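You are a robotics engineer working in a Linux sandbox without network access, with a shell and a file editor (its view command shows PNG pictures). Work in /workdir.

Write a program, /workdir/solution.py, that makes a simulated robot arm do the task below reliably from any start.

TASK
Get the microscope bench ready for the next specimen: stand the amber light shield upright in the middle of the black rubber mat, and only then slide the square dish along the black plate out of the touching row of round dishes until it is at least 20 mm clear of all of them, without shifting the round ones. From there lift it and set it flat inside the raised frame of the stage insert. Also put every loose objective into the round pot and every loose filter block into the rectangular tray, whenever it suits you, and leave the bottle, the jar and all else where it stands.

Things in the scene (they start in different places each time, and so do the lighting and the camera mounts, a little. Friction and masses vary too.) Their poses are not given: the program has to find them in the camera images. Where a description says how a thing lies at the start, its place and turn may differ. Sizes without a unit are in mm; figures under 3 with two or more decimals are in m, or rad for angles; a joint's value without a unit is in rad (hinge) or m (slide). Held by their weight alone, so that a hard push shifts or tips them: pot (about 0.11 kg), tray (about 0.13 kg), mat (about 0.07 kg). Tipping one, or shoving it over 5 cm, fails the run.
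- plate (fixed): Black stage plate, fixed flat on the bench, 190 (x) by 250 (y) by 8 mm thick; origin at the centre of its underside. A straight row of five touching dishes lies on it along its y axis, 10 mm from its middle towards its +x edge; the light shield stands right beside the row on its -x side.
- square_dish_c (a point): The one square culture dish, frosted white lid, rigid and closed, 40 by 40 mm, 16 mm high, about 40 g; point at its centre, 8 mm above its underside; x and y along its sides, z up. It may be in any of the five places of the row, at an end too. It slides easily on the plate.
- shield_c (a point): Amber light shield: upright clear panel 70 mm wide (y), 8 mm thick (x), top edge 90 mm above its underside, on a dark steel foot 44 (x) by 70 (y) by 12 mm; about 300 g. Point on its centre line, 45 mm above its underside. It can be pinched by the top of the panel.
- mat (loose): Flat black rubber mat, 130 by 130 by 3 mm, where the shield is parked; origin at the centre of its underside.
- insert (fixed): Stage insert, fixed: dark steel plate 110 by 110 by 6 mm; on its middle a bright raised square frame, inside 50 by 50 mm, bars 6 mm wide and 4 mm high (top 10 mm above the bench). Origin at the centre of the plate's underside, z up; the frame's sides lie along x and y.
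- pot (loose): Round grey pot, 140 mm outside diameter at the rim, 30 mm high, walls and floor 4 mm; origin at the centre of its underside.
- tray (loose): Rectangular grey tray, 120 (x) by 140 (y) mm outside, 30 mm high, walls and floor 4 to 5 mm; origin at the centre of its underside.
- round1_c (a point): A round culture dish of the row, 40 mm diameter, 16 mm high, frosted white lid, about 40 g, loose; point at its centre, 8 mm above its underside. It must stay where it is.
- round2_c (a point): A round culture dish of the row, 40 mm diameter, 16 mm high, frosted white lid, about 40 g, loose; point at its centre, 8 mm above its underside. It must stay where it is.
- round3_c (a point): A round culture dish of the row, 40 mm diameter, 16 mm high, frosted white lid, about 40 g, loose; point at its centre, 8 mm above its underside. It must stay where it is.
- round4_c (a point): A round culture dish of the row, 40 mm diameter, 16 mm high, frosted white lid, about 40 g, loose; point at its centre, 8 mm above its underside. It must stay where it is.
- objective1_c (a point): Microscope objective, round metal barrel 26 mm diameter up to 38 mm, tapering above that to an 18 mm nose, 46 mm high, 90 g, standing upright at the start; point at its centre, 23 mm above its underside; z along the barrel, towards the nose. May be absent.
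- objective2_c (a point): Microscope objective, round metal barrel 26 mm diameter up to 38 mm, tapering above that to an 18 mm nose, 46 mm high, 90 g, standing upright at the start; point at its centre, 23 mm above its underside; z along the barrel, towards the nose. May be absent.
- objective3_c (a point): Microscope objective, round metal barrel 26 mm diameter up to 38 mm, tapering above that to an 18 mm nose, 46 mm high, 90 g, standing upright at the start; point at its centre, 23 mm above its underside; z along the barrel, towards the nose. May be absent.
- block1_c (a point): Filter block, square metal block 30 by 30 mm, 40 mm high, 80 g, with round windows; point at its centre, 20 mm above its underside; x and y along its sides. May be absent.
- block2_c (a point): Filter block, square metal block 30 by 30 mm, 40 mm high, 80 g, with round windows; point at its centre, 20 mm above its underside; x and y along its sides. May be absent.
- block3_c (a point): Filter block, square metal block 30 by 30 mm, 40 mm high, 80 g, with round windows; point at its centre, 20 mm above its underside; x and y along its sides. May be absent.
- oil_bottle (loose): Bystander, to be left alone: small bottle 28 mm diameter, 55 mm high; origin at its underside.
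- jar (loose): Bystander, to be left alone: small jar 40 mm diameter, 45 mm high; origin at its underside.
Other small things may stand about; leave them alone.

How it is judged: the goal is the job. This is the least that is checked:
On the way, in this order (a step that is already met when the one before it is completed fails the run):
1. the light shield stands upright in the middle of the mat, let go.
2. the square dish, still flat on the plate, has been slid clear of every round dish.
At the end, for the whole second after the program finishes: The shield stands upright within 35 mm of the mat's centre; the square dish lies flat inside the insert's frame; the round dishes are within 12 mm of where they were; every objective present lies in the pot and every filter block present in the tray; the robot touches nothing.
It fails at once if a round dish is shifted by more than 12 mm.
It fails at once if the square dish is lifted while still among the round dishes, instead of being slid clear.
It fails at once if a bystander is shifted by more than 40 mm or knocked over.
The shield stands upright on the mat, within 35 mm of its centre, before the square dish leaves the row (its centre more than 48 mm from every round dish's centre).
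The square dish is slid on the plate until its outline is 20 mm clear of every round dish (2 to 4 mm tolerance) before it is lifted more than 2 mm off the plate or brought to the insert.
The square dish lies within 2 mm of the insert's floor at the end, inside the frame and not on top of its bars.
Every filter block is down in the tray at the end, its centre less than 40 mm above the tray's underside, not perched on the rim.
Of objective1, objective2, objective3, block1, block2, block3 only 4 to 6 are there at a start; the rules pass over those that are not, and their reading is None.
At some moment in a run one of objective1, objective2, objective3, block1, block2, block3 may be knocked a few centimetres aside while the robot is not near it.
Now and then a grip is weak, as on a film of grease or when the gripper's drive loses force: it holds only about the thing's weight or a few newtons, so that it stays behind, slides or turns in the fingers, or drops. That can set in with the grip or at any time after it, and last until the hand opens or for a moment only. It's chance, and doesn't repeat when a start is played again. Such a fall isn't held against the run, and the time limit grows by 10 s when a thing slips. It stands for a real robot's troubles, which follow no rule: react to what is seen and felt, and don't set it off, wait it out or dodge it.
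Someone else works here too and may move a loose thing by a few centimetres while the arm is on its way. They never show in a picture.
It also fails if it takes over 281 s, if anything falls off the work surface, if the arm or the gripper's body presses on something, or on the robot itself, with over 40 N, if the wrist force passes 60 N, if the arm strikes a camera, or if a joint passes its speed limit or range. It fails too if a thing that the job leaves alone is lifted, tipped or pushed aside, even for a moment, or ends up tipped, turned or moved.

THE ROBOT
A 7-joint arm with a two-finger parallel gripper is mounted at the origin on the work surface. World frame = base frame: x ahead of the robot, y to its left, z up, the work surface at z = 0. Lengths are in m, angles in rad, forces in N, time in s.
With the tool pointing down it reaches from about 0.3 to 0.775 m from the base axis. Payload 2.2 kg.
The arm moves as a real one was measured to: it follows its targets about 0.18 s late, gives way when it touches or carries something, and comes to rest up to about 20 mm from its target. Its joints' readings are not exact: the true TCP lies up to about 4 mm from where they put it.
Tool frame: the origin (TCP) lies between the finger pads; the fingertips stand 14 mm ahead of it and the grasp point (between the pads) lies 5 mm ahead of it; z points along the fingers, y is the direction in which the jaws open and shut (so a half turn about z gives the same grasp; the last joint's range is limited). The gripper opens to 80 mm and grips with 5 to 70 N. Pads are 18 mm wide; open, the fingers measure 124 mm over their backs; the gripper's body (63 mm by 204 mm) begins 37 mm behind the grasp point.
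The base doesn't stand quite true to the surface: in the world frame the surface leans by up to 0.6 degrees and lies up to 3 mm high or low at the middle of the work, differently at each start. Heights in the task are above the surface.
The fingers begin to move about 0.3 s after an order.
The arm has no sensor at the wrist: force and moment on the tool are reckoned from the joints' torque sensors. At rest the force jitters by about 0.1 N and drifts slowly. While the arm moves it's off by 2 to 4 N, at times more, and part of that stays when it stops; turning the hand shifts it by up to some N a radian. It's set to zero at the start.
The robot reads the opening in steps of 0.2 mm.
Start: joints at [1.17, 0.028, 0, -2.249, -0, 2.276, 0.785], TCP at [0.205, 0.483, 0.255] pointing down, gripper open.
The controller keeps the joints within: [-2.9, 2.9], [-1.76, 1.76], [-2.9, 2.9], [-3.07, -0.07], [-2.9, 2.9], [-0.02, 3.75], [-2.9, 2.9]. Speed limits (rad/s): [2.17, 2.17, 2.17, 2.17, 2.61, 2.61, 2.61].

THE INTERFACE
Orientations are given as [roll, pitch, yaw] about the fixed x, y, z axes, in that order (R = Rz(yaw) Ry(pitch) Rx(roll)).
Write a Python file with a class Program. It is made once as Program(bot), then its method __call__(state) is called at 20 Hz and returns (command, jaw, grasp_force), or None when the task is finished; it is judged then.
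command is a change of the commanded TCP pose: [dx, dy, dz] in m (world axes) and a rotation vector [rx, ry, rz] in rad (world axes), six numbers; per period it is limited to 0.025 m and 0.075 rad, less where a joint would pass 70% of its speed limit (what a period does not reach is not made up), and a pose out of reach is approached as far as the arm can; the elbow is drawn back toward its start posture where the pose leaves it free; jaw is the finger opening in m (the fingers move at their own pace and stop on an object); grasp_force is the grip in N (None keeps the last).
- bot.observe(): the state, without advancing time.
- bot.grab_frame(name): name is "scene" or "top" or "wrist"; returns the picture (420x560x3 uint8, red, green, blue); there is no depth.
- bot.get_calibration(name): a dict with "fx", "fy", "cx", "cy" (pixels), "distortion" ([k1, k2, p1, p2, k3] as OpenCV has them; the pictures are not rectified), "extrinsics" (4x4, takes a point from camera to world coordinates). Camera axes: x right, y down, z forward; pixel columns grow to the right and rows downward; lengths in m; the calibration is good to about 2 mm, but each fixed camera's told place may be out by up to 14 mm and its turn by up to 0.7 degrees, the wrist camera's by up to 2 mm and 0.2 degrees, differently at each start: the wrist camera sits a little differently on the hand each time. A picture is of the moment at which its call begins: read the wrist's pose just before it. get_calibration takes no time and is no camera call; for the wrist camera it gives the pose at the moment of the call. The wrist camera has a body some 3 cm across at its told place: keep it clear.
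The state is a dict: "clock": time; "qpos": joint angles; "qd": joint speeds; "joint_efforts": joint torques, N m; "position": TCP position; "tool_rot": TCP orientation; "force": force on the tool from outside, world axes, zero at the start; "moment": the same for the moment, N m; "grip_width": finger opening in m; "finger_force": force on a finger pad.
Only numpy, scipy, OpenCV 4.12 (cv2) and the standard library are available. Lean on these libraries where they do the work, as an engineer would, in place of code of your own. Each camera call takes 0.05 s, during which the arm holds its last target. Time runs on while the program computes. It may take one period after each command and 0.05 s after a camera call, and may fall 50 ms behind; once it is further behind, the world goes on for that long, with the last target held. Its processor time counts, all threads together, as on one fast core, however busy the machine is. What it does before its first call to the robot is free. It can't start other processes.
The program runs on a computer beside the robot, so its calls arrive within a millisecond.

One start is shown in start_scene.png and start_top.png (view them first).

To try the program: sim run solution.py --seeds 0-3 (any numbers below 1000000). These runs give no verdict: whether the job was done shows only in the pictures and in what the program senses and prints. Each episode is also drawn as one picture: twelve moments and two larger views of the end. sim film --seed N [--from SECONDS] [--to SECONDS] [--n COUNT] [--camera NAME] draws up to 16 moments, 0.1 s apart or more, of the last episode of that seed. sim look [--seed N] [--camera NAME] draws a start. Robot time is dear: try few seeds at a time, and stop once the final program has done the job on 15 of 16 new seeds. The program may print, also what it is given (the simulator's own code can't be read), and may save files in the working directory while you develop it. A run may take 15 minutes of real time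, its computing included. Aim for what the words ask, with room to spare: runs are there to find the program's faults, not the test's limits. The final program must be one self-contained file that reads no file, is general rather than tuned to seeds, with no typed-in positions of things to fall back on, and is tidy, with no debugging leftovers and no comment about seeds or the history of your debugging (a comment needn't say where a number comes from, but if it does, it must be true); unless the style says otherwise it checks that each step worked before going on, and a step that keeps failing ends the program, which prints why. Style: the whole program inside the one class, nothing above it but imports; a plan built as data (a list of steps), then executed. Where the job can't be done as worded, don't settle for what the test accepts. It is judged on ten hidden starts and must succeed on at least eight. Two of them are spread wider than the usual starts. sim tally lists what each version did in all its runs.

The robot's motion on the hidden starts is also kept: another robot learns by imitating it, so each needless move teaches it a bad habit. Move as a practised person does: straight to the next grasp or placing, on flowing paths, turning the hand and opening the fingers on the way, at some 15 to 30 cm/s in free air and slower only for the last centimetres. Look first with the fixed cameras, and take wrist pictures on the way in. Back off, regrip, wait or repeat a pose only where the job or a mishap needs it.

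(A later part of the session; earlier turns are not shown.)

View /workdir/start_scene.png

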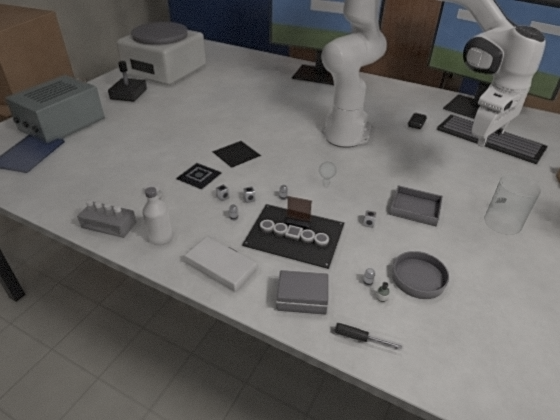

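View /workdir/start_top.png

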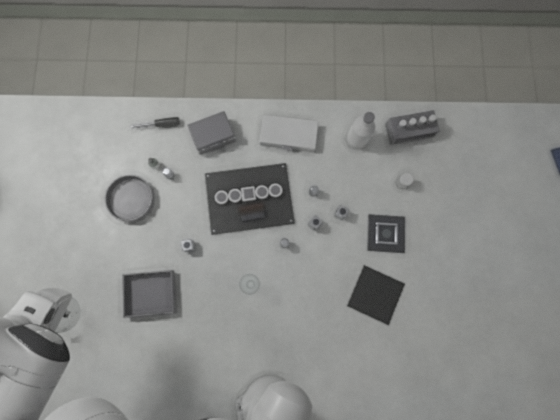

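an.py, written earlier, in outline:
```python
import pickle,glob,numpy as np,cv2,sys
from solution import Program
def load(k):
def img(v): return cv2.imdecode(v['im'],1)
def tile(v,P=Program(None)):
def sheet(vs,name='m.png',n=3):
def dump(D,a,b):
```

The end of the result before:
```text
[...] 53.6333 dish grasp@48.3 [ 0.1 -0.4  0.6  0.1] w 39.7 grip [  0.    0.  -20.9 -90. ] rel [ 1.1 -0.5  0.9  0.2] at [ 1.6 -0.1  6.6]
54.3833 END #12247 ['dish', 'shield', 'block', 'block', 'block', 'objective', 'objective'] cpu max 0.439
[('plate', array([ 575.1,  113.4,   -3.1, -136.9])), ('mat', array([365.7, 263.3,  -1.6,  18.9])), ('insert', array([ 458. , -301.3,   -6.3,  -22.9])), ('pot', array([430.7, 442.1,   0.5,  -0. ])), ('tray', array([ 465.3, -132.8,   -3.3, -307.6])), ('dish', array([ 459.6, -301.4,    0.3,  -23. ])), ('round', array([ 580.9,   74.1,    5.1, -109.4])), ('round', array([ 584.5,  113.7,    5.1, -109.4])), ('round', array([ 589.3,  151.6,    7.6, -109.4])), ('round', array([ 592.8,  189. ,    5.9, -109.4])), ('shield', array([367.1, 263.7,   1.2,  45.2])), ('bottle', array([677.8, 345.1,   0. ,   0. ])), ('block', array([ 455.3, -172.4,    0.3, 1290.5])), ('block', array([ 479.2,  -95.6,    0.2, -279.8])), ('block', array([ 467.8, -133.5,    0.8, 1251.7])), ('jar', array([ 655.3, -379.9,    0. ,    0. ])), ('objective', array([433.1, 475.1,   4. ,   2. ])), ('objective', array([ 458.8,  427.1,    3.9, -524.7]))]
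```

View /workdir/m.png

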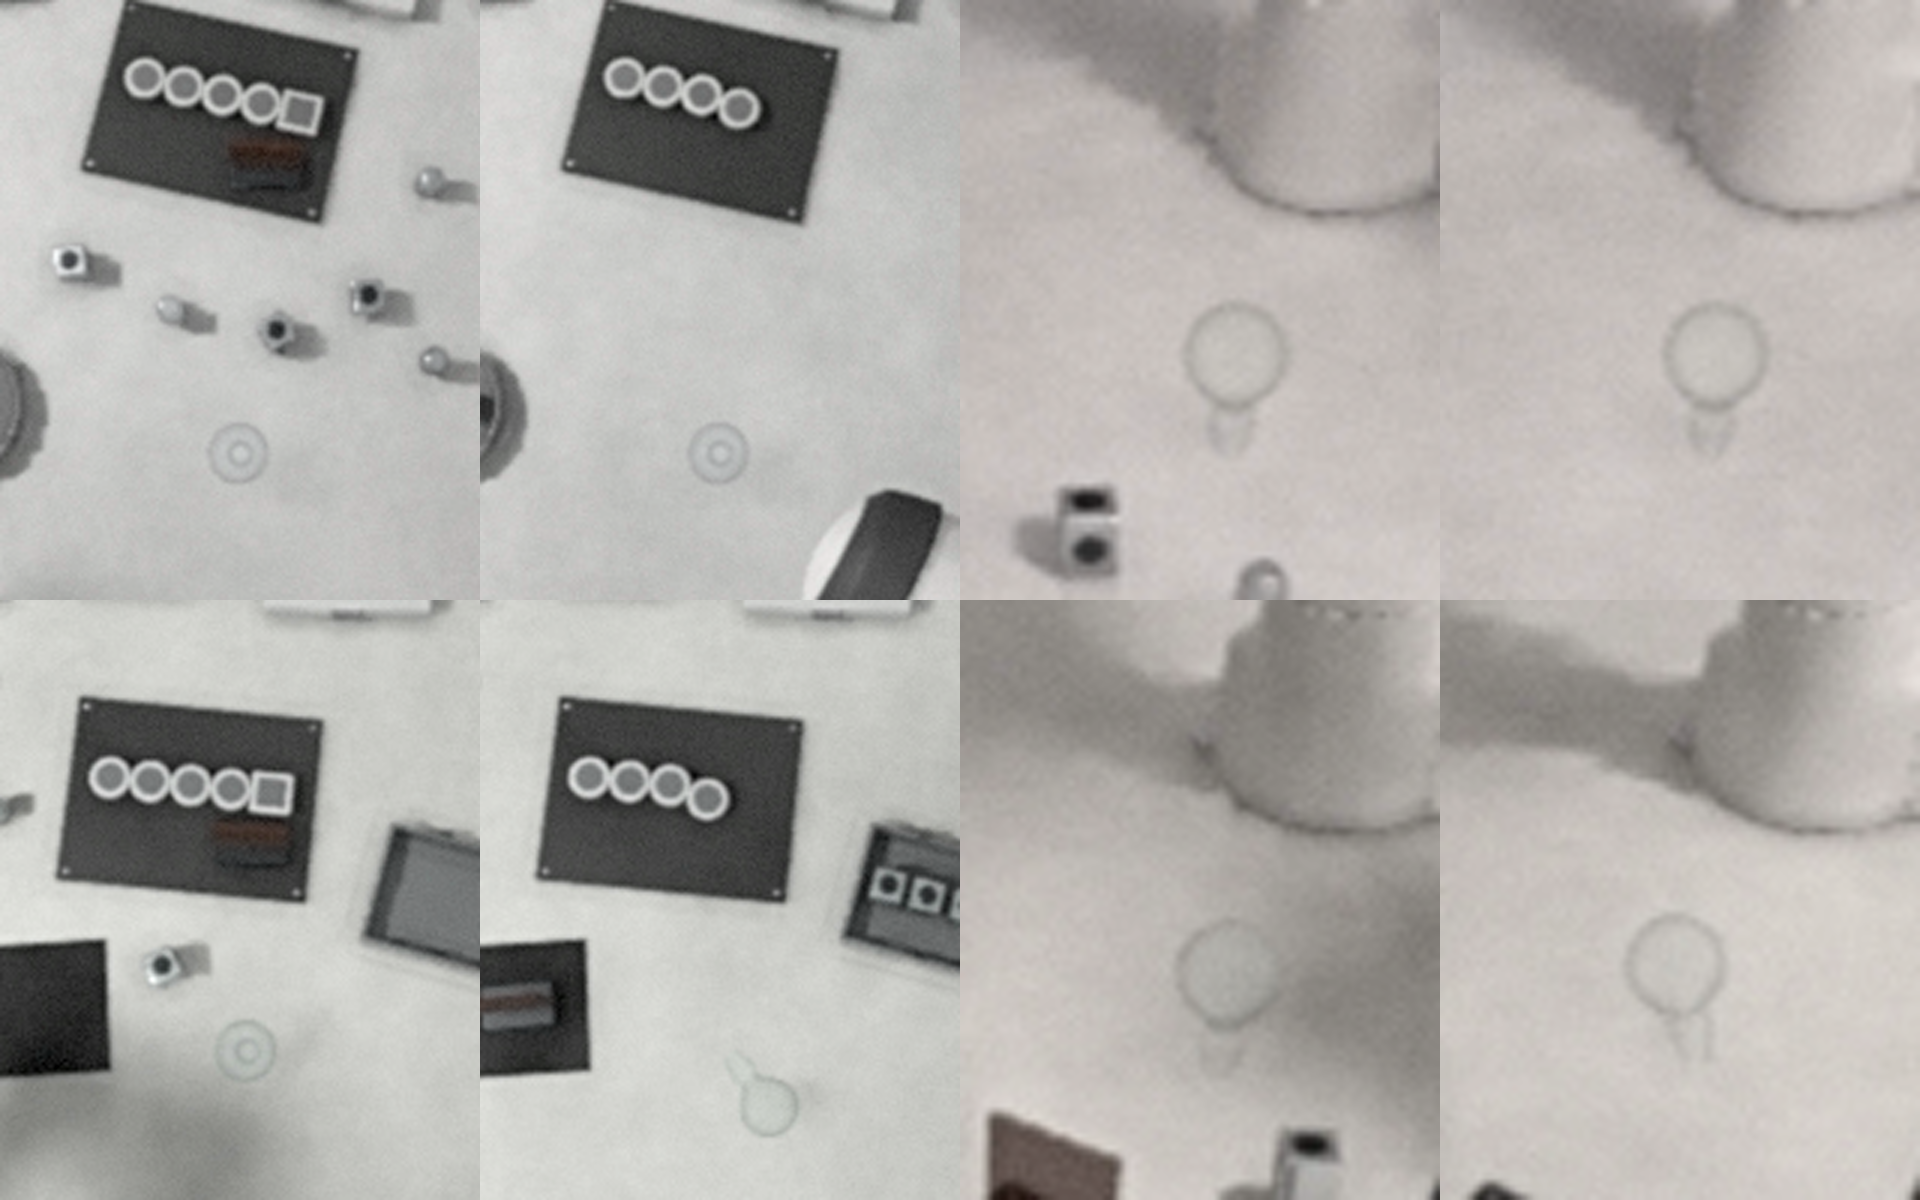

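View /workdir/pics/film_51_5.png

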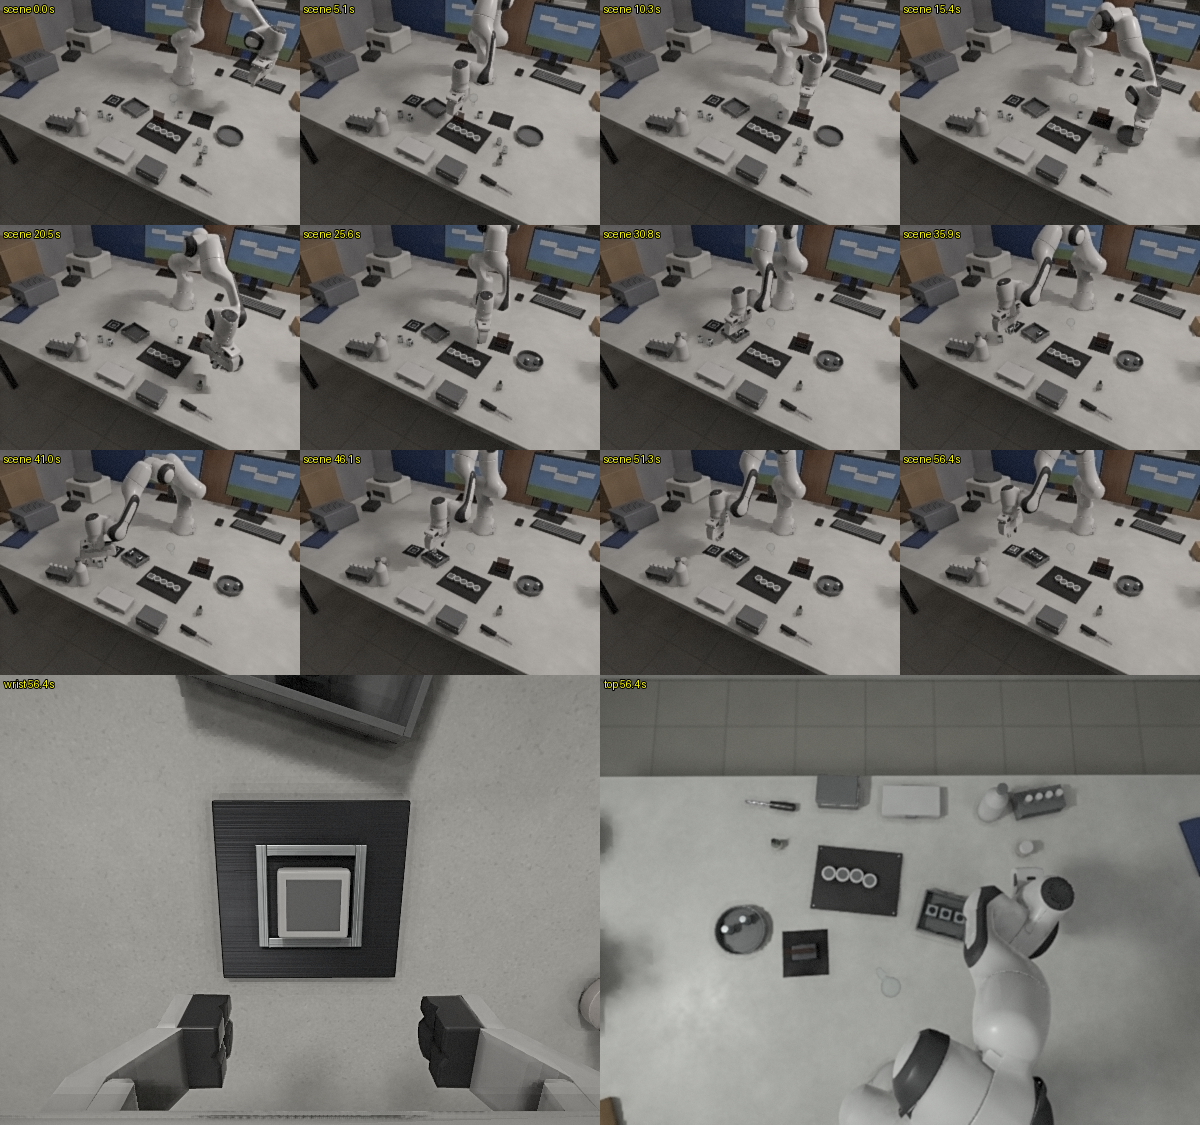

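```bash
cd /workdir && sim film --seed 5 --from 24 --to 31.5 --n 16 --camera scene; python3 -c "
from an import *
D=load(12247); dump(D,24.5,29); dump(D,47.2,50.2)"; cat off.py
```

```text
picture: /workdir/pics/part_0_5.png
24.50 pick [409.9 177.2 147.9] aim [403.5 152.8 136.4 112.3] e [-3.6 -2.3  2.1  3.5  0.4 -9.7] F [-1.6 -0.5  1.3] w 58.1 ff 0.0 jaw 58 cpu 1
24.60 pick [404.8 166.1 141.1] aim [403.4 146.8 128.9 113.4] e [-0.1 -3.9  3.6  2.7 -2.4 -1.7] F [-1.7 -1.6 -0.8] w 58.1 ff 0.0 jaw 58 cpu 40
24.65 pick [402.8 159.9 137.6] aim [403.4 144.8 124.7 113.8] e [ 1.3 -2.5  3.2  4.  -5.3  6.8] F [-1.  -2.2 -1. ] w 58.1 ff 0.0 jaw 58 cpu 3
24.70 pick [401.6 154.1 135. ] aim [403.4 143.3 120.5 114. ] e [ 2.  -0.9  1.8  5.1 -7.4 15.4] F [-1.7 -2.2 -0. ] w 58.1 ff 0.0 jaw 58 cpu 2
24.75 pick [401.4 149.4 133.2] aim [403.4 142.3 116.4 114.2] e [ 2.   0.7 -0.1  4.6 -6.6 13.7] F [-0.9 -2.8  0.5] w 58.1 ff 0.0 jaw 58 cpu 3
24.80 pick [402. 146. 131.] aim [403.4 141.5 110.4 114.3] e [ 1.4  1.1 -1.7  0.7 -2.8 12. ] F [-0.1 -2.2  0.3] w 58.1 ff 0.0 jaw 58 cpu 1
24.90 pick [402.4 142.2 124. ] aim [403.3 141.4  96.4 113.7] e [ 1.   1.3 -3.1 -4.5  2.8  6.3] F [ 0.1 -3.3  1.1] w 58.1 ff 0.0 jaw 58 cpu 35
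24.95 pick [402.2 141.3 118.8] aim [403.3 141.4  89.4 113.5] e [ 1.2  1.  -2.  -5.2  4.2  4.7] F [ 0.1 -2.9  0.5] w 58.1 ff 0.0 jaw 58 cpu 1
25.00 pick [401.8 140.9 112.7] aim [403.3 141.4  82.4 113.4] e [ 1.7  0.7 -1.7 -3.9  3.9  3.7] F [-1.1 -3.3  1. ] w 58.1 ff 0.0 jaw 58 cpu 0
25.05 pick [401.2 141.  106.2] aim [403.2 141.4  75.4 113.3] e [ 2.1  0.5 -2.1 -2.1  4.1  1.5] F [ 0.6 -2.7  1.3] w 58.1 ff 0.0 jaw 58 cpu 0
25.10 pick [400.7 141.3  99.5] aim [403.2 141.4  68.9 113.3] e [ 2.6  0.1 -2.4 -1.   5.1 -1.1] F [ 1.  -3.7  0.6] w 58.1 ff 0.0 jaw 58 cpu 0
25.20 pick [399.7 141.6  85.7] aim [403.  142.   57.6 114.3] e [ 3.5 -0.3 -2.6 -1.6  7.2 -2. ] F [ 0.4 -3.1  0.4] w 58.1 ff 0.0 jaw 58 cpu 38
25.25 pick [399.5 141.3  78.8] aim [403.  142.2  53.2 114.7] e [ 3.8  0.1 -2.7 -1.2  6.3 -1.4] F [-0.5 -4.   0.4] w 58.1 ff 0.0 jaw 58 cpu 0
25.30 pick [399.5 140.6  72.5] aim [403.  142.3  49.2 115. ] e [ 3.8  0.7 -3.   0.7  4.2 -2.2] F [-1.5 -3.2  0.6] w 58.1 ff 0.0 jaw 58 cpu 2
25.35 pick [400.  140.2  66.7] aim [403.  142.3  45.6 115.2] e [ 3.2  1.5 -2.9  2.5  2.7 -1.4] F [-1.4 -2.6  0.5] w 58.1 ff 0.0 jaw 58 cpu 0
25.40 pick [400.8 140.   61.3] aim [402.9 142.3  42.4 115.3] e [ 2.3  2.  -3.1  3.7  1.9 -0.5] F [-1.7 -2.8  0.6] w 58.1 ff 0.0 jaw 58 cpu 2
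25.45 pick [401.7 140.1  56.1] aim [402.9 142.3  39.6 115.4] e [ 1.3  2.  -2.5  3.7  2.   1.4] F [-1.2 -3.   1.1] w 58.1 ff 0.0 jaw 58 cpu 1
25.50 pick [402.5 140.5  51.2] aim [402.9 142.3  37.2 115.4] e [ 0.5  1.7 -1.6  3.4  2.   2.1] F [-1.1 -3.   0.8] w 58.1 ff 0.0 jaw 58 cpu 2
25.55 pick [402.9 141.1  46.5] aim [402.9 142.3  35.2 115.4] e [ 0.1  1.2 -0.6  3.1  1.5  2. ] F [-1.7 -3.5  1.3] w 58.1 ff 0.0 jaw 58 cpu 1
25.60 pick [403.  141.5  42.2] aim [402.9 142.3  33.6 115.5] e [-0.1  0.8  0.5  3.3  0.4  0.9] F [-1.8 -3.2  1.4] w 58.1 ff 0.0 jaw 58 cpu 1
25.65 pick [403.  142.   38.6] aim [402.9 142.3  32.2 115.5] e [-0.1  0.4  1.3  3.7 -1.  -0. ] F [-1.6 -3.   1.9] w 58.1 ff 0.0 jaw 58 cpu 1
25.70 pick [403.  142.3  35.6] aim [402.9 142.3  31.2 115.5] e [-0.1  0.   1.8  3.9 -1.9 -0.5] F [-1.4 -2.2  2.1] w 58.1 ff 0.0 jaw 0.0 cpu 0
25.75 pick [403.1 142.6  33.5] aim [402.9 142.3  30.4 115.5] e [-0.2 -0.3  2.   3.7 -2.3 -0.5] F [-1.5 -2.4  1.8] w 58.1 ff 0.0 jaw 0.0 cpu 0
25.80 pick [403.3 142.8  31.9] aim [402.9 142.3  29.9 115.5] e [-0.3 -0.4  1.8  3.2 -2.3 -0.3] F [-1.8 -3.   1.7] w 58.1 ff 0.0 jaw 0.0 cpu 0
25.85 pick [403.3 142.8  30.8] aim [402.9 142.3  29.6 115.5] e [-0.4 -0.4  1.5  2.6 -2.2  0.1] F [-1.9 -2.6  2.1] w 58.1 ff 0.0 jaw 0.0 cpu 0
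25.90 pick [403.2 142.6  30.1] aim [402.9 142.3  29.4 115.5] e [-0.3 -0.3  1.2  2.1 -2.4  0.6] F [-1.9 -2.7  2.1] w 58.1 ff 0.0 jaw 0.0 cpu 0
25.95 pick [403.1 142.5  29.6] aim [402.9 142.3  29.3 115.5] e [-0.1 -0.1  0.9  1.8 -2.9  1.1] F [-1.4 -2.7  2.2] w 58.1 ff 0.0 jaw 0.0 cpu 0
26.00 pick [402.9 142.4  29.3] aim [402.9 142.3  29.2 115.5] e [ 0.  -0.   0.7  1.6 -3.5  1.4] F [-1.3 -2.7  1.8] w 58.1 ff 0.0 jaw 0.0 cpu 0
26.05 pick [402.8 142.5  29.2] aim [402.9 142.3  29.2 115.5] e [ 0.1 -0.1  0.4  1.4 -3.8  1.3] F [-1.1 -2.8  1.8] w 55.8 ff 0.0 jaw 0.0 cpu 1
26.10 pick [402.8 142.8  29.2] aim [402.9 142.3  29.1 115.5] e [ 0.2 -0.4  0.2  1.1 -3.7  0.8] F [-1.1 -2.9  1.8] w 51.8 ff 0.0 jaw 0.0 cpu 2
26.15 pick [402.8 143.1  29.3] aim [402.9 142.3  29.1 115.5] e [ 0.2 -0.8  0.   0.7 -3.2  0.2] F [-1.1 -3.1  1.6] w 47.2 ff 0.0 jaw 0.0 cpu 2
26.20 pick [402.8 143.5  29.3] aim [402.9 142.3  29.1 115.5] e [ 0.1 -1.1 -0.1  0.2 -2.6 -0.4] F [-1.1 -3.3  1.7] w 42.2 ff 0.0 jaw 0.0 cpu 0
26.25 pick [402.9 143.7  29.4] aim [402.9 142.3  29.1 115.5] e [ 0.1 -1.4 -0.2 -0.2 -2.1 -0.6] F [-1.1 -3.2  1.4] w 37.2 ff 0.0 jaw 0.0 cpu 1
26.30 pick [402.9 143.7  29.4] aim [402.9 142.3  29.4 115.5] e [ 0.1 -1.4 -0.2 -0.2 -2.1 -0.6] F [-1.2 -3.2  1.3] w 32.2 ff 0.2 jaw 0.0 cpu 0
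26.35 plac [403.  143.5  29.4] aim [402.9 142.3  31.4 115.5] e [-0.  -1.2  0.  -0.7 -1.9  0.1] F [-1.3 -3.   2. ] w 29.7 ff 30.0 jaw 0.0 cpu 4
26.40 plac [403.1 143.3  29.4] aim [402.9 142.3  35.4 115.5] e [-0.1 -1.   0.  -0.9 -2.   0.8] F [-0.9 -2.7  1.6] w 29.7 ff 30.0 jaw 0.0 cpu 4
26.45 plac [403.1 143.2  29.4] aim [402.9 142.3  41.4 115.5] e [-0.2 -0.8  0.  -1.  -2.   1.3] F [-0.7 -3.2  1.4] w 29.7 ff 30.0 jaw 0.0 cpu 5
26.50 plac [403.2 143.2  29.5] aim [402.9 142.3  49.4 115.5] e [-0.2 -0.8 -0.1 -1.1 -1.8  1.3] F [-0.9 -2.5  0.1] w 29.7 ff 30.0 jaw 0.0 cpu 3
26.55 plac [403.3 143.3  30.1] aim [402.9 142.3  30.1 115.5] e [-0.2 -0.8 -0.1 -1.1 -1.8  1.3] F [-0.8 -2.8 -0.3] w 30.0 ff 7.3 jaw 42 cpu 1
26.60 plac [403.5 143.7  31.8] aim [402.9 142.3  31.8 115.5] e [-0.2 -0.8 -0.1 -1.1 -1.8  1.3] F [-1.2 -2.8 -1.2] w 30.0 ff 4.3 jaw 42 cpu 0
26.65 plac [404.1 144.2  35.1] aim [402.9 142.3  35.1 115.5] e [-0.2 -0.8 -0.1 -1.1 -1.8  1.3] F [-1.4 -2.4 -2.3] w 30.0 ff 4.0 jaw 42 cpu 0
26.70 plac [405.2 144.7  39.7] aim [402.9 142.3  39.7 115.5] e [-0.2 -0.8 -0.1 -1.1 -1.8  1.3] F [-1.3 -2.5 -1.3] w 30.0 ff 4.0 jaw 42 cpu 0
26.75 plac [406.5 145.3  44.4] aim [402.9 142.3  44.4 115.5] e [-0.2 -0.8 -0.1 -1.1 -1.8  1.3] F [-1.6 -2.1 -0.5] w 30.0 ff 4.0 jaw 42 cpu 0
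26.80 plac [407.7 145.9  48.5] aim [402.9 142.3  48.5 115.5] e [-0.2 -0.8 -0.1 -1.1 -1.8  1.3] F [-2.5 -1.8 -0.4] w 30.0 ff 4.0 jaw 42 cpu 0
26.85 plac [408.5 146.4  51.6] aim [402.9 142.3  51.6 115.5] e [-0.2 -0.8 -0.1 -1.1 -1.8  1.3] F [-2.1 -1.7 -0.3] w 30.0 ff 4.0 jaw 42 cpu 0
26.90 plac [408.9 146.8  53.7] aim [403.6 142.9  49.8 115.5] e [ -6.   -4.4  -2.   -8.5   0.5 -11.7] F [-1.9 -1.2 -0.2] w 32.0 ff 0.0 jaw 42 cpu 0
26.95 plac [409.  146.9  54.7] aim [405.  143.9  46.2 115.5] e [ -6.   -4.6  -3.1  -9.    1.5 -12.6] F [-1.9 -1.4 -0.1] w 36.1 ff 0.0 jaw 42 cpu 1
27.00 plac [408.7 146.8  54.9] aim [406.2 144.7  42.9 115.5] e [ -5.7  -4.5  -3.2  -8.8   1.3 -12.6] F [-1.2 -1.1  0.2] w 39.7 ff 0.0 jaw 42 cpu 0
27.05 plac [407.9 146.2  53.5] aim [407.  145.4  40.  115.5] e [-5.  -3.8 -1.9 -8.1  1.2 -6. ] F [-1.1 -1.6  0.7] w 41.3 ff 0.0 jaw 42 cpu 1
27.10 plac [407.7 145.3  50.7] aim [407.7 145.9  37.5 115.5] e [-4.1 -2.5 -0.6 -7.3  3.6 -1.7] F [ 0.  -1.3  2. ] w 41.8 ff 0.0 jaw 42 cpu 0
27.15 plac [407.3 144.1  46.9] aim [408.2 146.2  35.3 115.5] e [-2.5 -0.3 -0.3 -5.8  4.7  0.5] F [ 0.3 -1.3  1.4] w 42.0 ff 0.0 jaw 42 cpu 1
27.20 plac [406.6 142.8  43.1] aim [408.5 146.4  33.6 115.5] e [-0.5  1.9  0.2 -3.8  4.   1.9] F [-0.  -2.1  0.9] w 42.0 ff 0.0 jaw 42 cpu 0
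27.25 plac [405.5 141.7  39.6] aim [408.7 146.6  32.1 115.5] e [ 1.5  3.6  0.7 -1.7  1.9  2.5] F [-1.4 -2.8  1.3] w 42.0 ff 0.0 jaw 42 cpu 1
27.30 plac [404.5 141.3  36.7] aim [408.8 146.7  31.  115.5] e [ 3.1  4.5  1.  -0.1  0.1  2.2] F [-2.  -2.9  1.4] w 42.0 ff 0.1 jaw 42 cpu 3
27.35 plac [404.1 141.7  34.5] aim [408.8 146.7  30.2 115.5] e [ 4.   4.5  1.   0.6 -0.5  0.9] F [-1.8 -3.3  1.5] w 42.0 ff 0.0 jaw 42 cpu 1
27.40 plac [404.4 142.6  32.9] aim [408.9 146.7  29.6 115.5] e [ 4.1  3.8  0.8  0.6 -0.5 -0.9] F [-2.5 -3.4  1.4] w 42.0 ff 0.0 jaw 42 cpu 1
27.45 plac [405.1 143.7  31.8] aim [408.9 146.7  29.2 115.5] e [ 3.6  2.8  0.4  0.3 -0.2 -2.6] F [-2.1 -3.1  1.2] w 42.0 ff 0.0 jaw 42 cpu 0
27.50 plac [406.1 144.8  31.1] aim [408.9 146.7  28.9 115.5] e [ 2.7  1.9  0.1 -0.  -0.1 -3.8] F [-2.2 -3.5  1.3] w 42.0 ff 0.0 jaw 0.0 cpu 0
27.55 plac [407.  145.6  30.4] aim [408.9 146.7  28.8 115.5] e [ 1.8  1.1 -0.2 -0.3  0.2 -3.8] F [-2.2 -3.1  1.2] w 42.0 ff 0.0 jaw 0.0 cpu 0
27.60 plac [407.7 146.   29.8] aim [408.9 146.7  28.7 115.5] e [ 1.1  0.8 -0.2 -0.2  0.1 -3.1] F [-2.1 -3.2  1.1] w 42.0 ff 0.0 jaw 0.0 cpu 2
27.65 plac [408.  146.1  29.1] aim [408.9 146.8  28.7 115.5] e [ 0.9  0.7  0.1  0.2 -0.5 -2.4] F [-2.2 -3.3  1.6] w 42.0 ff 0.0 jaw 0.0 cpu 0
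27.70 plac [407.9 146.   28.5] aim [408.9 146.8  28.7 115.5] e [ 1.   0.7  0.5  0.9 -1.5 -2.5] F [-2.1 -3.2  1.2] w 42.0 ff 0.0 jaw 0.0 cpu 0
27.75 plac [407.6 146.   27.9] aim [408.9 146.8  28.6 115.5] e [ 1.3  0.7  0.9  1.6 -2.4 -3.2] F [-2.  -3.2  0.9] w 42.0 ff 0.0 jaw 0.0 cpu 0
27.80 plac [407.4 146.1  27.7] aim [408.9 146.8  28.6 115.5] e [ 1.5  0.7  1.1  2.  -2.9 -4.1] F [-1.8 -3.   0.9] w 42.0 ff 0.0 jaw 0.0 cpu 1
27.85 plac [407.4 146.3  27.7] aim [408.9 146.8  28.6 115.5] e [ 1.5  0.5  1.   2.  -2.8 -4.3] F [-1.9 -3.4  0.9] w 39.7 ff 0.0 jaw 0.0 cpu 1
27.90 plac [407.7 146.6  27.8] aim [408.9 146.8  27.8 115.5] e [ 1.5  0.5  1.   2.  -2.8 -4.3] F [-1.9 -3.5  0.6] w 35.9 ff 0.0 jaw 0.0 cpu 0
27.95 plac [408.1 147.   28.1] aim [408.9 146.8  28.1 115.5] e [ 1.5  0.5  1.   2.  -2.8 -4.3] F [-1.9 -3.3  0.6] w 31.1 ff 0.0 jaw 0.0 cpu 0
28.00 plac [408.5 147.2  28.3] aim [408.9 146.8  30.1 115.5] e [ 0.4 -0.5 -0.2  0.9 -0.6 -2. ] F [-1.7 -3.2 -0.2] w 29.7 ff 30.0 jaw 0.0 cpu 2
28.05 plac [408.7 147.4  28.3] aim [408.9 146.8  34.1 115.5] e [ 0.2 -0.6 -0.3  0.8 -0.3 -1.5] F [-2.1 -3.2 -0.2] w 29.7 ff 30.0 jaw 0.0 cpu 4
28.10 plac [408.7 147.5  28.4] aim [408.9 146.8  40.1 115.5] e [ 0.2 -0.7 -0.3  0.9 -0.2 -1.8] F [-2.  -3.7 -0.3] w 29.7 ff 30.0 jaw 0.0 cpu 3
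28.15 plac [408.6 147.6  28.4] aim [408.9 146.8  48.1 115.5] e [ 0.3 -0.9 -0.3  1.8 -0.4 -4.5] F [-2.2 -3.3 -0.9] w 29.7 ff 30.0 jaw 0.0 cpu 3
28.20 plac [408.3 147.9  28.7] aim [408.9 146.8  58.1 115.5] e [ 0.6 -1.1  1.1  3.  -1.7 -6. ] F [-2.1 -3.6 -1.8] w 29.7 ff 30.0 jaw 0.0 cpu 4
28.25 plac [408.3 148.3  30.2] aim [408.9 146.8  67.8 115.5] e [ 0.7 -1.5  3.5  3.9 -3.7 -6.3] F [-1.2 -3.3 -2.9] w 29.7 ff 30.0 jaw 0.0 cpu 3
28.30 plac [408.6 148.9  33.5] aim [408.9 146.8  76.7 115.5] e [ 0.3 -2.2  6.   4.  -6.  -5.3] F [-1.9 -3.1 -3.9] w 29.7 ff 30.0 jaw 0.0 cpu 3
28.35 plac [409.5 149.8  39.1] aim [408.9 146.8  84.7 115.5] e [-0.5 -3.1  8.1  3.5 -8.2 -4.5] F [-1.3 -2.8 -4.1] w 29.7 ff 30.0 jaw 0.0 cpu 3
28.40 plac [411.1 150.8  46.9] aim [409.4 144.8  92.5 115. ] e [-2.2 -4.1 10.2  2.1 -8.3 -3.9] F [-2.  -2.7 -2.1] w 29.7 ff 30.0 jaw 0.0 cpu 3
28.45 plac [413.3 151.6  56. ] aim [410.4 141.   99.8 114.2] e [-4.4 -4.9 10.8  0.6 -7.  -3.8] F [-1.6 -3.2 -1.6] w 29.7 ff 30.0 jaw 0.0 cpu 4
28.50 plac [415.4 151.8  66.1] aim [411.9 135.3 106.7 112.9] e [-6.5 -5.1  9.7 -0.5 -5.1 -3.1] F [-1.1 -1.8 -0.8] w 29.7 ff 30.0 jaw 0.0 cpu 2
28.55 plac [417.1 150.3  76.6] aim [413.8 127.8 112.8 111.2] e [-8.2 -3.6  7.3 -0.7 -4.   1.5] F [-0.7 -0.6 -0.4] w 29.7 ff 30.0 jaw 0.0 cpu 4
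28.60 plac [418.4 146.5  87. ] aim [416.2 118.7 117.9 109. ] e [-9.  -1.5  4.7 -1.1 -3.8  8.6] F [-2.2  0.8 -0.4] w 29.7 ff 30.0 jaw 0.0 cpu 4
28.65 plac [419.2 140.6  96.6] aim [419.  107.9 121.9 106.4] e [-8.9  0.8  2.5 -2.9 -3.9 19.5] F [-1.6 -0.4  0. ] w 29.7 ff 30.0 jaw 0.0 cpu 4
28.70 plac [420.  133.1 104.7] aim [422.1  95.9 124.3 103.4] e [-8.2  2.8  1.3 -4.9 -3.4 27.4] F [-1.7 -0.1  0.6] w 29.7 ff 30.0 jaw 0.0 cpu 3
28.75 plac [420.7 124.3 111.1] aim [425.5  83.1 125.  100.4] e [-7.1  4.3  1.1 -6.7 -2.4 30.9] F [-0.9 -0.2  0.4] w 29.7 ff 30.0 jaw 0.0 cpu 3
28.80 plac [421.7 114.6 115.6] aim [428.9  70.  125.   97.4] e [-5.7  5.   1.8 -8.  -1.5 30.9] F [-1.7 -1.4 -1.1] w 29.7 ff 30.0 jaw 0.0 cpu 4
28.85 plac [423.2 104.1 118.5] aim [432.3  56.9 125.   94.4] e [-4.5  4.9  3.  -8.5 -0.9 29.4] F [-1.  -2.4 -0.3] w 29.7 ff 30.0 jaw 0.0 cpu 5
28.90 plac [425.4  92.8 120. ] aim [435.6  43.9 125.   91.4] e [-3.6  4.3  4.1 -8.4  0.3 24.6] F [-3.1 -0.5 -0.9] w 29.7 ff 30.0 jaw 0.0 cpu 3
28.95 plac [428.1  81.  120.7] aim [439.   30.8 125.   88.6] e [-3.   3.4  4.2 -7.8  2.3 21.8] F [-1.2 -1.2 -1.7] w 29.7 ff 30.0 jaw 0.0 cpu 5
29.00 plac [430.4  68.5 120.9] aim [442.4  17.7 125.   86.1] e [-1.8  2.8  4.  -6.7  2.8 20.7] F [-1.2  0.3 -1.5] w 29.7 ff 30.0 jaw 0.0 cpu 3
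47.23 pick [574.4  35.2  66.2] aim [574.4  36.1  46.1  82.1] e [ 0.1 -0.1  0.4 -2.3  2.1 -0.9] F [-0.  -0.7  1.4] w 68.1 ff 0.0 jaw 68 cpu 35
47.28 pick [574.5  35.6  61. ] aim [574.3  36.3  42.5  82.1] e [ 0.1 -0.3 -0.3 -1.6  1.9 -0.5] F [ 0.4 -0.4  1.4] w 68.1 ff 0.0 jaw 68 cpu 0
47.33 pick [574.3  35.9  56.2] aim [574.3  36.4  39.2  82.1] e [ 0.3 -0.6 -1.  -1.4  0.6 -0.4] F [ 0.5 -0.2  1.1] w 68.1 ff 0.0 jaw 68 cpu 0
47.38 pick [574.   36.2  51.7] aim [574.3  36.4  36.4  82.1] e [ 0.5 -0.5 -1.  -1.4 -1.4 -1. ] F [ 0.2 -0.1  0.4] w 68.1 ff 0.0 jaw 68 cpu 0
47.43 pick [573.9  36.3  47.5] aim [574.3  36.4  34.   82.1] e [ 0.5 -0.2 -1.  -1.4 -2.2 -1.5] F [0.5 0.3 0.9] w 68.1 ff 0.0 jaw 68 cpu 0
47.48 pick [574.1  36.2  43.5] aim [574.3  36.5  31.9  82.1] e [ 0.2  0.  -0.7 -1.3 -1.7 -1.6] F [0.5 0.8 1.3] w 68.1 ff 0.0 jaw 68 cpu 2
47.53 pick [574.4  36.1  39.9] aim [574.3  36.5  30.2  82.1] e [-0.1  0.3 -0.3 -1.1 -0.8 -1.6] F [0.2 1.2 1.4] w 68.1 ff 0.0 jaw 68 cpu 1
47.58 pick [574.6  36.   36.6] aim [574.3  36.5  28.9  82.1] e [-0.3  0.4  0.1 -0.7 -0.2 -1.5] F [0.9 0.7 1.6] w 68.1 ff 0.0 jaw 68 cpu 2
47.63 pick [574.6  36.   33.7] aim [574.3  36.5  27.8  82.1] e [-0.3  0.5  0.5 -0.3 -0.3 -1.7] F [0.4 0.6 2.2] w 68.1 ff 0.0 jaw 68 cpu 2
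47.68 pick [574.6  36.   31.3] aim [574.3  36.5  27.   82.1] e [-0.3  0.4  0.8 -0.  -0.9 -2. ] F [0.3 0.7 2.2] w 68.1 ff 0.0 jaw 0.0 cpu 0
47.73 pick [574.5  36.1  29.5] aim [574.3  36.5  26.5  82.1] e [-0.3  0.3  0.9  0.2 -1.5 -2.2] F [0.6 0.3 2.3] w 68.1 ff 0.0 jaw 0.0 cpu 0
47.78 pick [574.5  36.2  28.2] aim [574.3  36.5  26.1  82.1] e [-0.2  0.2  0.8  0.3 -1.8 -2.4] F [1.2 0.5 2.6] w 68.1 ff 0.0 jaw 0.0 cpu 0
47.83 pick [574.4  36.2  27.3] aim [574.3  36.5  25.9  82.1] e [-0.2  0.3  0.6  0.5 -2.  -2.5] F [0.7 0.6 2.4] w 68.1 ff 0.0 jaw 0.0 cpu 0
47.88 pick [574.2  36.1  26.7] aim [574.3  36.5  25.8  82.1] e [ 0.   0.4  0.4  0.7 -2.3 -2.5] F [0.9 0.6 2.3] w 68.1 ff 0.0 jaw 0.0 cpu 1
47.93 pick [574.1  35.9  26.3] aim [574.3  36.5  25.7  82.1] e [ 0.2  0.6  0.3  1.1 -2.8 -2.3] F [0.6 0.7 2.2] w 68.1 ff 0.0 jaw 0.0 cpu 0
47.98 pick [574.   35.7  26.2] aim [574.3  36.5  25.7  82.1] e [ 0.2  0.8 -0.   1.5 -3.  -2.2] F [0.6 0.8 2.2] w 68.1 ff 0.0 jaw 0.0 cpu 0
48.03 pick [574.1  35.6  26.2] aim [574.3  36.5  25.6  82.1] e [ 0.2  0.9 -0.2  1.9 -2.9 -2.1] F [0.6 0.7 2.1] w 65.8 ff 0.0 jaw 0.0 cpu 1
48.08 pick [574.1  35.5  26.2] aim [574.3  36.5  25.6  82.1] e [ 0.1  1.  -0.4  2.2 -2.7 -2.2] F [0.7 0.8 2.1] w 61.7 ff 0.0 jaw 0.0 cpu 0
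48.13 pick [574.2  35.5  26.2] aim [574.3  36.5  25.6  82.1] e [ 0.   1.  -0.5  2.5 -2.3 -2.4] F [0.6 0.7 2.2] w 57.2 ff 0.0 jaw 0.0 cpu 2
48.18 pick [574.3  35.6  26.2] aim [574.3  36.5  25.6  82.1] e [-0.   0.9 -0.6  2.8 -1.9 -2.7] F [0.4 0.6 1.9] w 52.2 ff 0.0 jaw 0.0 cpu 0
48.23 pick [574.4  35.7  26.3] aim [574.3  36.5  25.6  82.1] e [-0.1  0.7 -0.6  3.  -1.5 -2.9] F [0.5 0.5 1.9] w 47.2 ff 0.0 jaw 0.0 cpu 0
48.28 pick [574.4  35.9  26.3] aim [574.3  36.5  26.3  82.1] e [-0.1  0.7 -0.6  3.  -1.5 -2.9] F [0.5 0.5 1.8] w 42.4 ff 0.0 jaw 0.0 cpu 0
48.33 slid [574.4  36.   26.3] aim [572.4  36.3  26.3  82.1] e [-0.   0.4  0.   3.  -1.2 -2.6] F [0.2 0.1 2.2] w 39.7 ff 30.0 jaw 0.0 cpu 2
48.38 slid [574.4  36.1  26.3] aim [569.4  36.7  26.3  82.1] e [-0.   0.4  0.   2.7 -1.2 -1.7] F [0.4 0.1 2.2] w 39.7 ff 30.0 jaw 0.0 cpu 1
48.43 slid [574.5  36.1  26.3] aim [566.5  37.1  26.3  82.1] e [-0.1  0.3 -0.   2.5 -0.8 -0.6] F [ 0.1 -0.1  1.9] w 39.7 ff 30.0 jaw 0.0 cpu 0
48.48 slid [574.8  36.3  26.3] aim [563.5  37.5  26.3  82.1] e [-0.2  0.1 -0.   2.3  2.3  1.9] F [ 0.4 -0.6  2.2] w 39.7 ff 30.0 jaw 0.0 cpu 0
48.53 slid [575.   36.5  26.2] aim [560.5  37.9  26.3  82.1] e [-1.  -0.4  0.   3.   6.3  3.4] F [-2.8 -1.5  9.7] w 39.7 ff 30.0 jaw 0.0 cpu 0
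48.58 slid [575.2  36.8  26.2] aim [557.6  38.3  26.3  82.1] e [-2.3 -0.5  0.   3.9  9.2  3.7] F [-2.6 -1.8 10. ] w 39.7 ff 30.0 jaw 0.0 cpu 0
48.63 slid [575.1  36.9  26.3] aim [554.6  38.8  26.3  82.1] e [-3.4 -0.5 -0.   4.6 11.   3.3] F [-1.  -2.   8.8] w 39.7 ff 30.0 jaw 0.0 cpu 1
48.68 slid [575.   36.9  26.3] aim [551.6  39.2  26.3  82.1] e [-4.6 -0.3 -0.   4.3 13.3  3.9] F [ 1.1 -1.8  8.4] w 39.7 ff 30.0 jaw 0.0 cpu 0
48.73 slid [574.7  37.   26.3] aim [548.6  39.6  26.3  82.1] e [-5.6 -0.2 -0.   3.  16.3  5.4] F [ 1.8 -1.3  8.7] w 39.7 ff 30.0 jaw 0.0 cpu 0
48.78 slid [573.6  37.2  26.3] aim [545.7  40.   26.3  82.1] e [-6.4 -0.2 -0.   1.7 18.3  7. ] F [ 2.2 -1.3  8.8] w 39.7 ff 30.0 jaw 0.0 cpu 0
48.83 slid [571.5  37.6  26.3] aim [542.7  40.4  26.3  82.1] e [-6.7 -0.2 -0.   0.9 18.3  7.5] F [ 2.8 -1.5  8.9] w 39.7 ff 30.0 jaw 0.0 cpu 0
48.88 slid [568.5  38.1  26.3] aim [539.7  40.8  26.3  82.1] e [-6.7 -0.4 -0.   0.8 16.   6.7] F [ 2.7 -2.3  8.3] w 39.7 ff 30.0 jaw 0.0 cpu 0
48.93 slid [564.8  38.8  26.2] aim [536.8  41.2  26.3  82.1] e [-6.5 -0.6  0.   1.1 12.7  4.9] F [ 2.6 -3.3  8.1] w 39.7 ff 30.0 jaw 0.0 cpu 1
48.98 slid [560.9  39.6  26.2] aim [533.8  41.6  26.3  82.1] e [-6.1 -0.9  0.   1.3  9.7  2.9] F [ 2.6 -2.8  7.7] w 39.7 ff 30.0 jaw 0.0 cpu 0
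49.03 slid [556.8  40.4  26.2] aim [530.8  42.   26.3  82.1] e [-5.7 -1.2  0.   1.   7.8  1.6] F [ 1.8 -2.4  7.2] w 39.7 ff 30.0 jaw 0.0 cpu 0
49.08 slid [552.9  41.2  26.1] aim [527.8  42.4  26.3  82.1] e [-5.3 -1.5  0.   0.3  6.8  1.1] F [ 1.8 -1.9  6.9] w 39.7 ff 30.0 jaw 0.0 cpu 1
49.13 slid [548.9  41.8  26.1] aim [524.9  42.9  26.3  82.1] e [-4.9 -1.6  0.  -0.5  6.2  0.9] F [ 2.6 -2.7  6.1] w 39.7 ff 30.0 jaw 0.0 cpu 0
49.18 slid [544.9  42.3  26.1] aim [521.9  43.3  26.3  82.1] e [-4.5 -1.6  0.  -1.1  5.3  0.7] F [ 3.2 -2.4  7.1] w 39.7 ff 30.0 jaw 0.0 cpu 1
49.23 slid [540.8  42.6  26.1] aim [518.9  43.7  26.3  82.1] e [-4.1 -1.4  0.  -1.3  4.   0.2] F [ 3.  -1.5  6.4] w 39.7 ff 30.0 jaw 0.0 cpu 1
49.28 slid [536.8  42.9  26.1] aim [516.2  44.   26.3  82.1] e [-3.6 -1.2  0.  -1.2  2.6 -0.7] F [ 2.3 -2.3  7.1] w 39.7 ff 30.0 jaw 0.0 cpu 2
49.33 slid [533.   43.1  26.1] aim [513.9  44.4  26.3  82.1] e [-3.2 -0.9  0.  -0.9  1.6 -1.7] F [ 2.6 -2.7  7.1] w 39.7 ff 30.0 jaw 0.0 cpu 0
49.38 slid [529.3  43.3  26.1] aim [511.9  44.6  26.3  82.1] e [-2.9 -0.6  0.  -0.7  1.1 -2.4] F [ 2.2 -2.8  7.3] w 39.7 ff 30.0 jaw 0.0 cpu 0
49.43 slid [525.8  43.5  26.1] aim [510.3  44.9  26.3  82.1] e [-2.7 -0.4  0.  -0.7  0.8 -2.7] F [ 1.8 -2.7  7.2] w 39.7 ff 30.0 jaw 0.0 cpu 1
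49.48 slid [522.6  43.7  26.1] aim [509.   45.   26.3  82.1] e [-2.5 -0.2  0.  -0.9  0.5 -2.4] F [ 1.8 -3.3  6.8] w 39.7 ff 30.0 jaw 0.0 cpu 2
49.53 slid [519.7  43.9  26. ] aim [508.   45.2  26.3  82.1] e [-2.3  0.   0.  -1.2  0.1 -1.9] F [ 1.6 -3.3  6.7] w 39.7 ff 30.0 jaw 0.0 cpu 0
49.58 slid [517.1  44.   26. ] aim [507.3  45.3  26.3  82.1] e [-2.   0.2  0.  -1.4 -0.4 -1.5] F [ 1.6 -3.5  5.8] w 39.7 ff 30.0 jaw 0.0 cpu 0
49.63 slid [514.8  44.1  26. ] aim [506.8  45.3  26.3  82.1] e [-1.7  0.4  0.  -1.4 -0.8 -1.5] F [ 1.2 -2.6  6. ] w 39.7 ff 30.0 jaw 0.0 cpu 0
49.68 plac [512.8  44.1  26. ] aim [506.4  45.4  28.3  82.1] e [-3.7  0.9  0.2 -1.2 -1.  -1.8] F [ 1.  -3.1  6.5] w 39.7 ff 30.0 jaw 0.0 cpu 3
49.73 plac [511.2  44.2  26. ] aim [506.1  45.4  32.3  82.1] e [-3.1  1.   0.2 -0.8 -1.1 -2.3] F [ 1.4 -3.3  7.3] w 39.7 ff 30.0 jaw 0.0 cpu 2
49.78 plac [509.7  44.3  26.1] aim [505.8  45.5  38.2  82.1] e [-2.4  1.   0.2 -0.7 -1.9 -2.3] F [ 1.1 -3.4  5.7] w 39.7 ff 30.0 jaw 0.0 cpu 4
49.83 plac [507.1  44.3  26.3] aim [505.4  43.7  45.2  82.5] e [-0.3  1.1 -0.  -1.2 -5.2  0.1] F [ 0.3 -3.5  2.1] w 39.7 ff 30.0 jaw 0.0 cpu 3
49.88 plac [503.3  43.9  26.7] aim [504.8  40.2  52.9  83. ] e [  3.1   1.5   1.3  -1.2 -12.6   3. ] F [-1.3 -2.8  0.1] w 39.7 ff 30.0 jaw 0.0 cpu 3
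49.93 plac [499.8  43.5  28.4] aim [503.9  34.8  61.3  83.5] e [  6.3   2.    3.4  -0.3 -19.9   4.1] F [-1.1 -2.1  0.2] w 39.7 ff 30.0 jaw 0.0 cpu 3
49.98 plac [497.9  42.9  32. ] aim [502.8  27.4  70.   84. ] e [  7.9   2.5   5.7   0.9 -22.5  -1.9] F [-1.5 -2.1 -0.6] w 39.7 ff 30.0 jaw 0.0 cpu 3
50.03 plac [497.8  41.7  37.5] aim [501.5  18.2  78.   84.9] e [  7.6   2.2   7.    2.1 -20.6  -5.9] F [-2.2 -2.6 -2. ] w 39.7 ff 30.0 jaw 0.0 cpu 3
50.08 plac [499.1  39.2  44.8] aim [499.9   7.2  85.1  86.2] e [  5.7   1.4   7.4   3.2 -16.2  -9. ] F [-0.7 -1.1 -2.5] w 39.7 ff 30.0 jaw 0.0 cpu 3
50.13 plac [500.8  34.5  53.6] aim [498.3  -4.6  91.5  87.2] e [  3.2   0.8   6.9   4.4 -12.6  -7.6] F [-0.5  0.  -1.7] w 39.7 ff 30.0 jaw 0.0 cpu 3
50.18 plac [502.   27.4  63. ] aim [496.5 -16.7  97.3  88.1] e [  0.9   0.7   6.2   6.1 -10.4 -13.9] F [-0.4 -0.6 -0.4] w 39.7 ff 30.0 jaw 0.0 cpu 2
import sys,time,pickle,numpy as np,cv2
from solution import Program
np.set_printoptions(precision=2,suppress=True,linewidth=200)
class Bot:
    def __init__(s,i): s.o=pickle.load(open('/workdir/s/%03d.pkl'%i,'rb'));s.k=0
    def get_calibration(s,n): return s.o[n][0]
    def grab_frame(s,n): s.k+=1;return s.o[n][1][s.k%len(s.o[n][1])]
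T=[]
for i in range(int(sys.argv[1]),int(sys.argv[2])):
    P=Program(Bot(i));P.state={'qpos':np.array([1.17,.028,0,-2.249,0,2.276,.785])};t=time.process_time();P.survey()
    pl=P.the('plate');sh=P.the('shield');d=P.the('dish')
    print(i,round(time.process_time()-t,2),' '.join(f"{t.kind[:3]}{'?'*t.doubtful}{getattr(t,'score',0):.2f}" for t in P.things[11:]),'shield',(sh.pose-d.pose)[:3]@P.turn(pl.pose[3])*1000,round(np.degrees(sh.pose[3]-pl.pose[3])),len(P.clutter))
    top=P.fixed['top'];im=cv2.cvtColor(np.uint8((top.light*190/np.median(top.light[120:300])).clip(0,255)),cv2.COLOR_GRAY2BGR);im=cv2.resize(im,None,fx=1.3,fy=1.3)
    col=dict(objective=(0,0,255),block=(255,0,0),jar=(0,200,200),bottle=(0,160,0),dish=(255,0,255))
    for t in P.things: cv2.polylines(im,[np.int32(top.project(P.outline(t))*1.3*16)],True,(0,128,255) if t.doubtful else col.get(t.kind,(0,255,0)),1,cv2.LINE_AA,4)
    for p in top.project(P.clutter*[1,1,0]+[0,0,.04]):cv2.circle(im,np.int32(p*1.3),1,(255,255,0),-1)
    T.append(im[120:430,60:660])
while len(T)%18:T.append(T[0]*0)
for k in range(len(T)//18):cv2.imwrite(f'o{k}.png',np.vstack([np.hstack(T[j:j+3]) for j in range(k*18,k*18+18,3)]))
```

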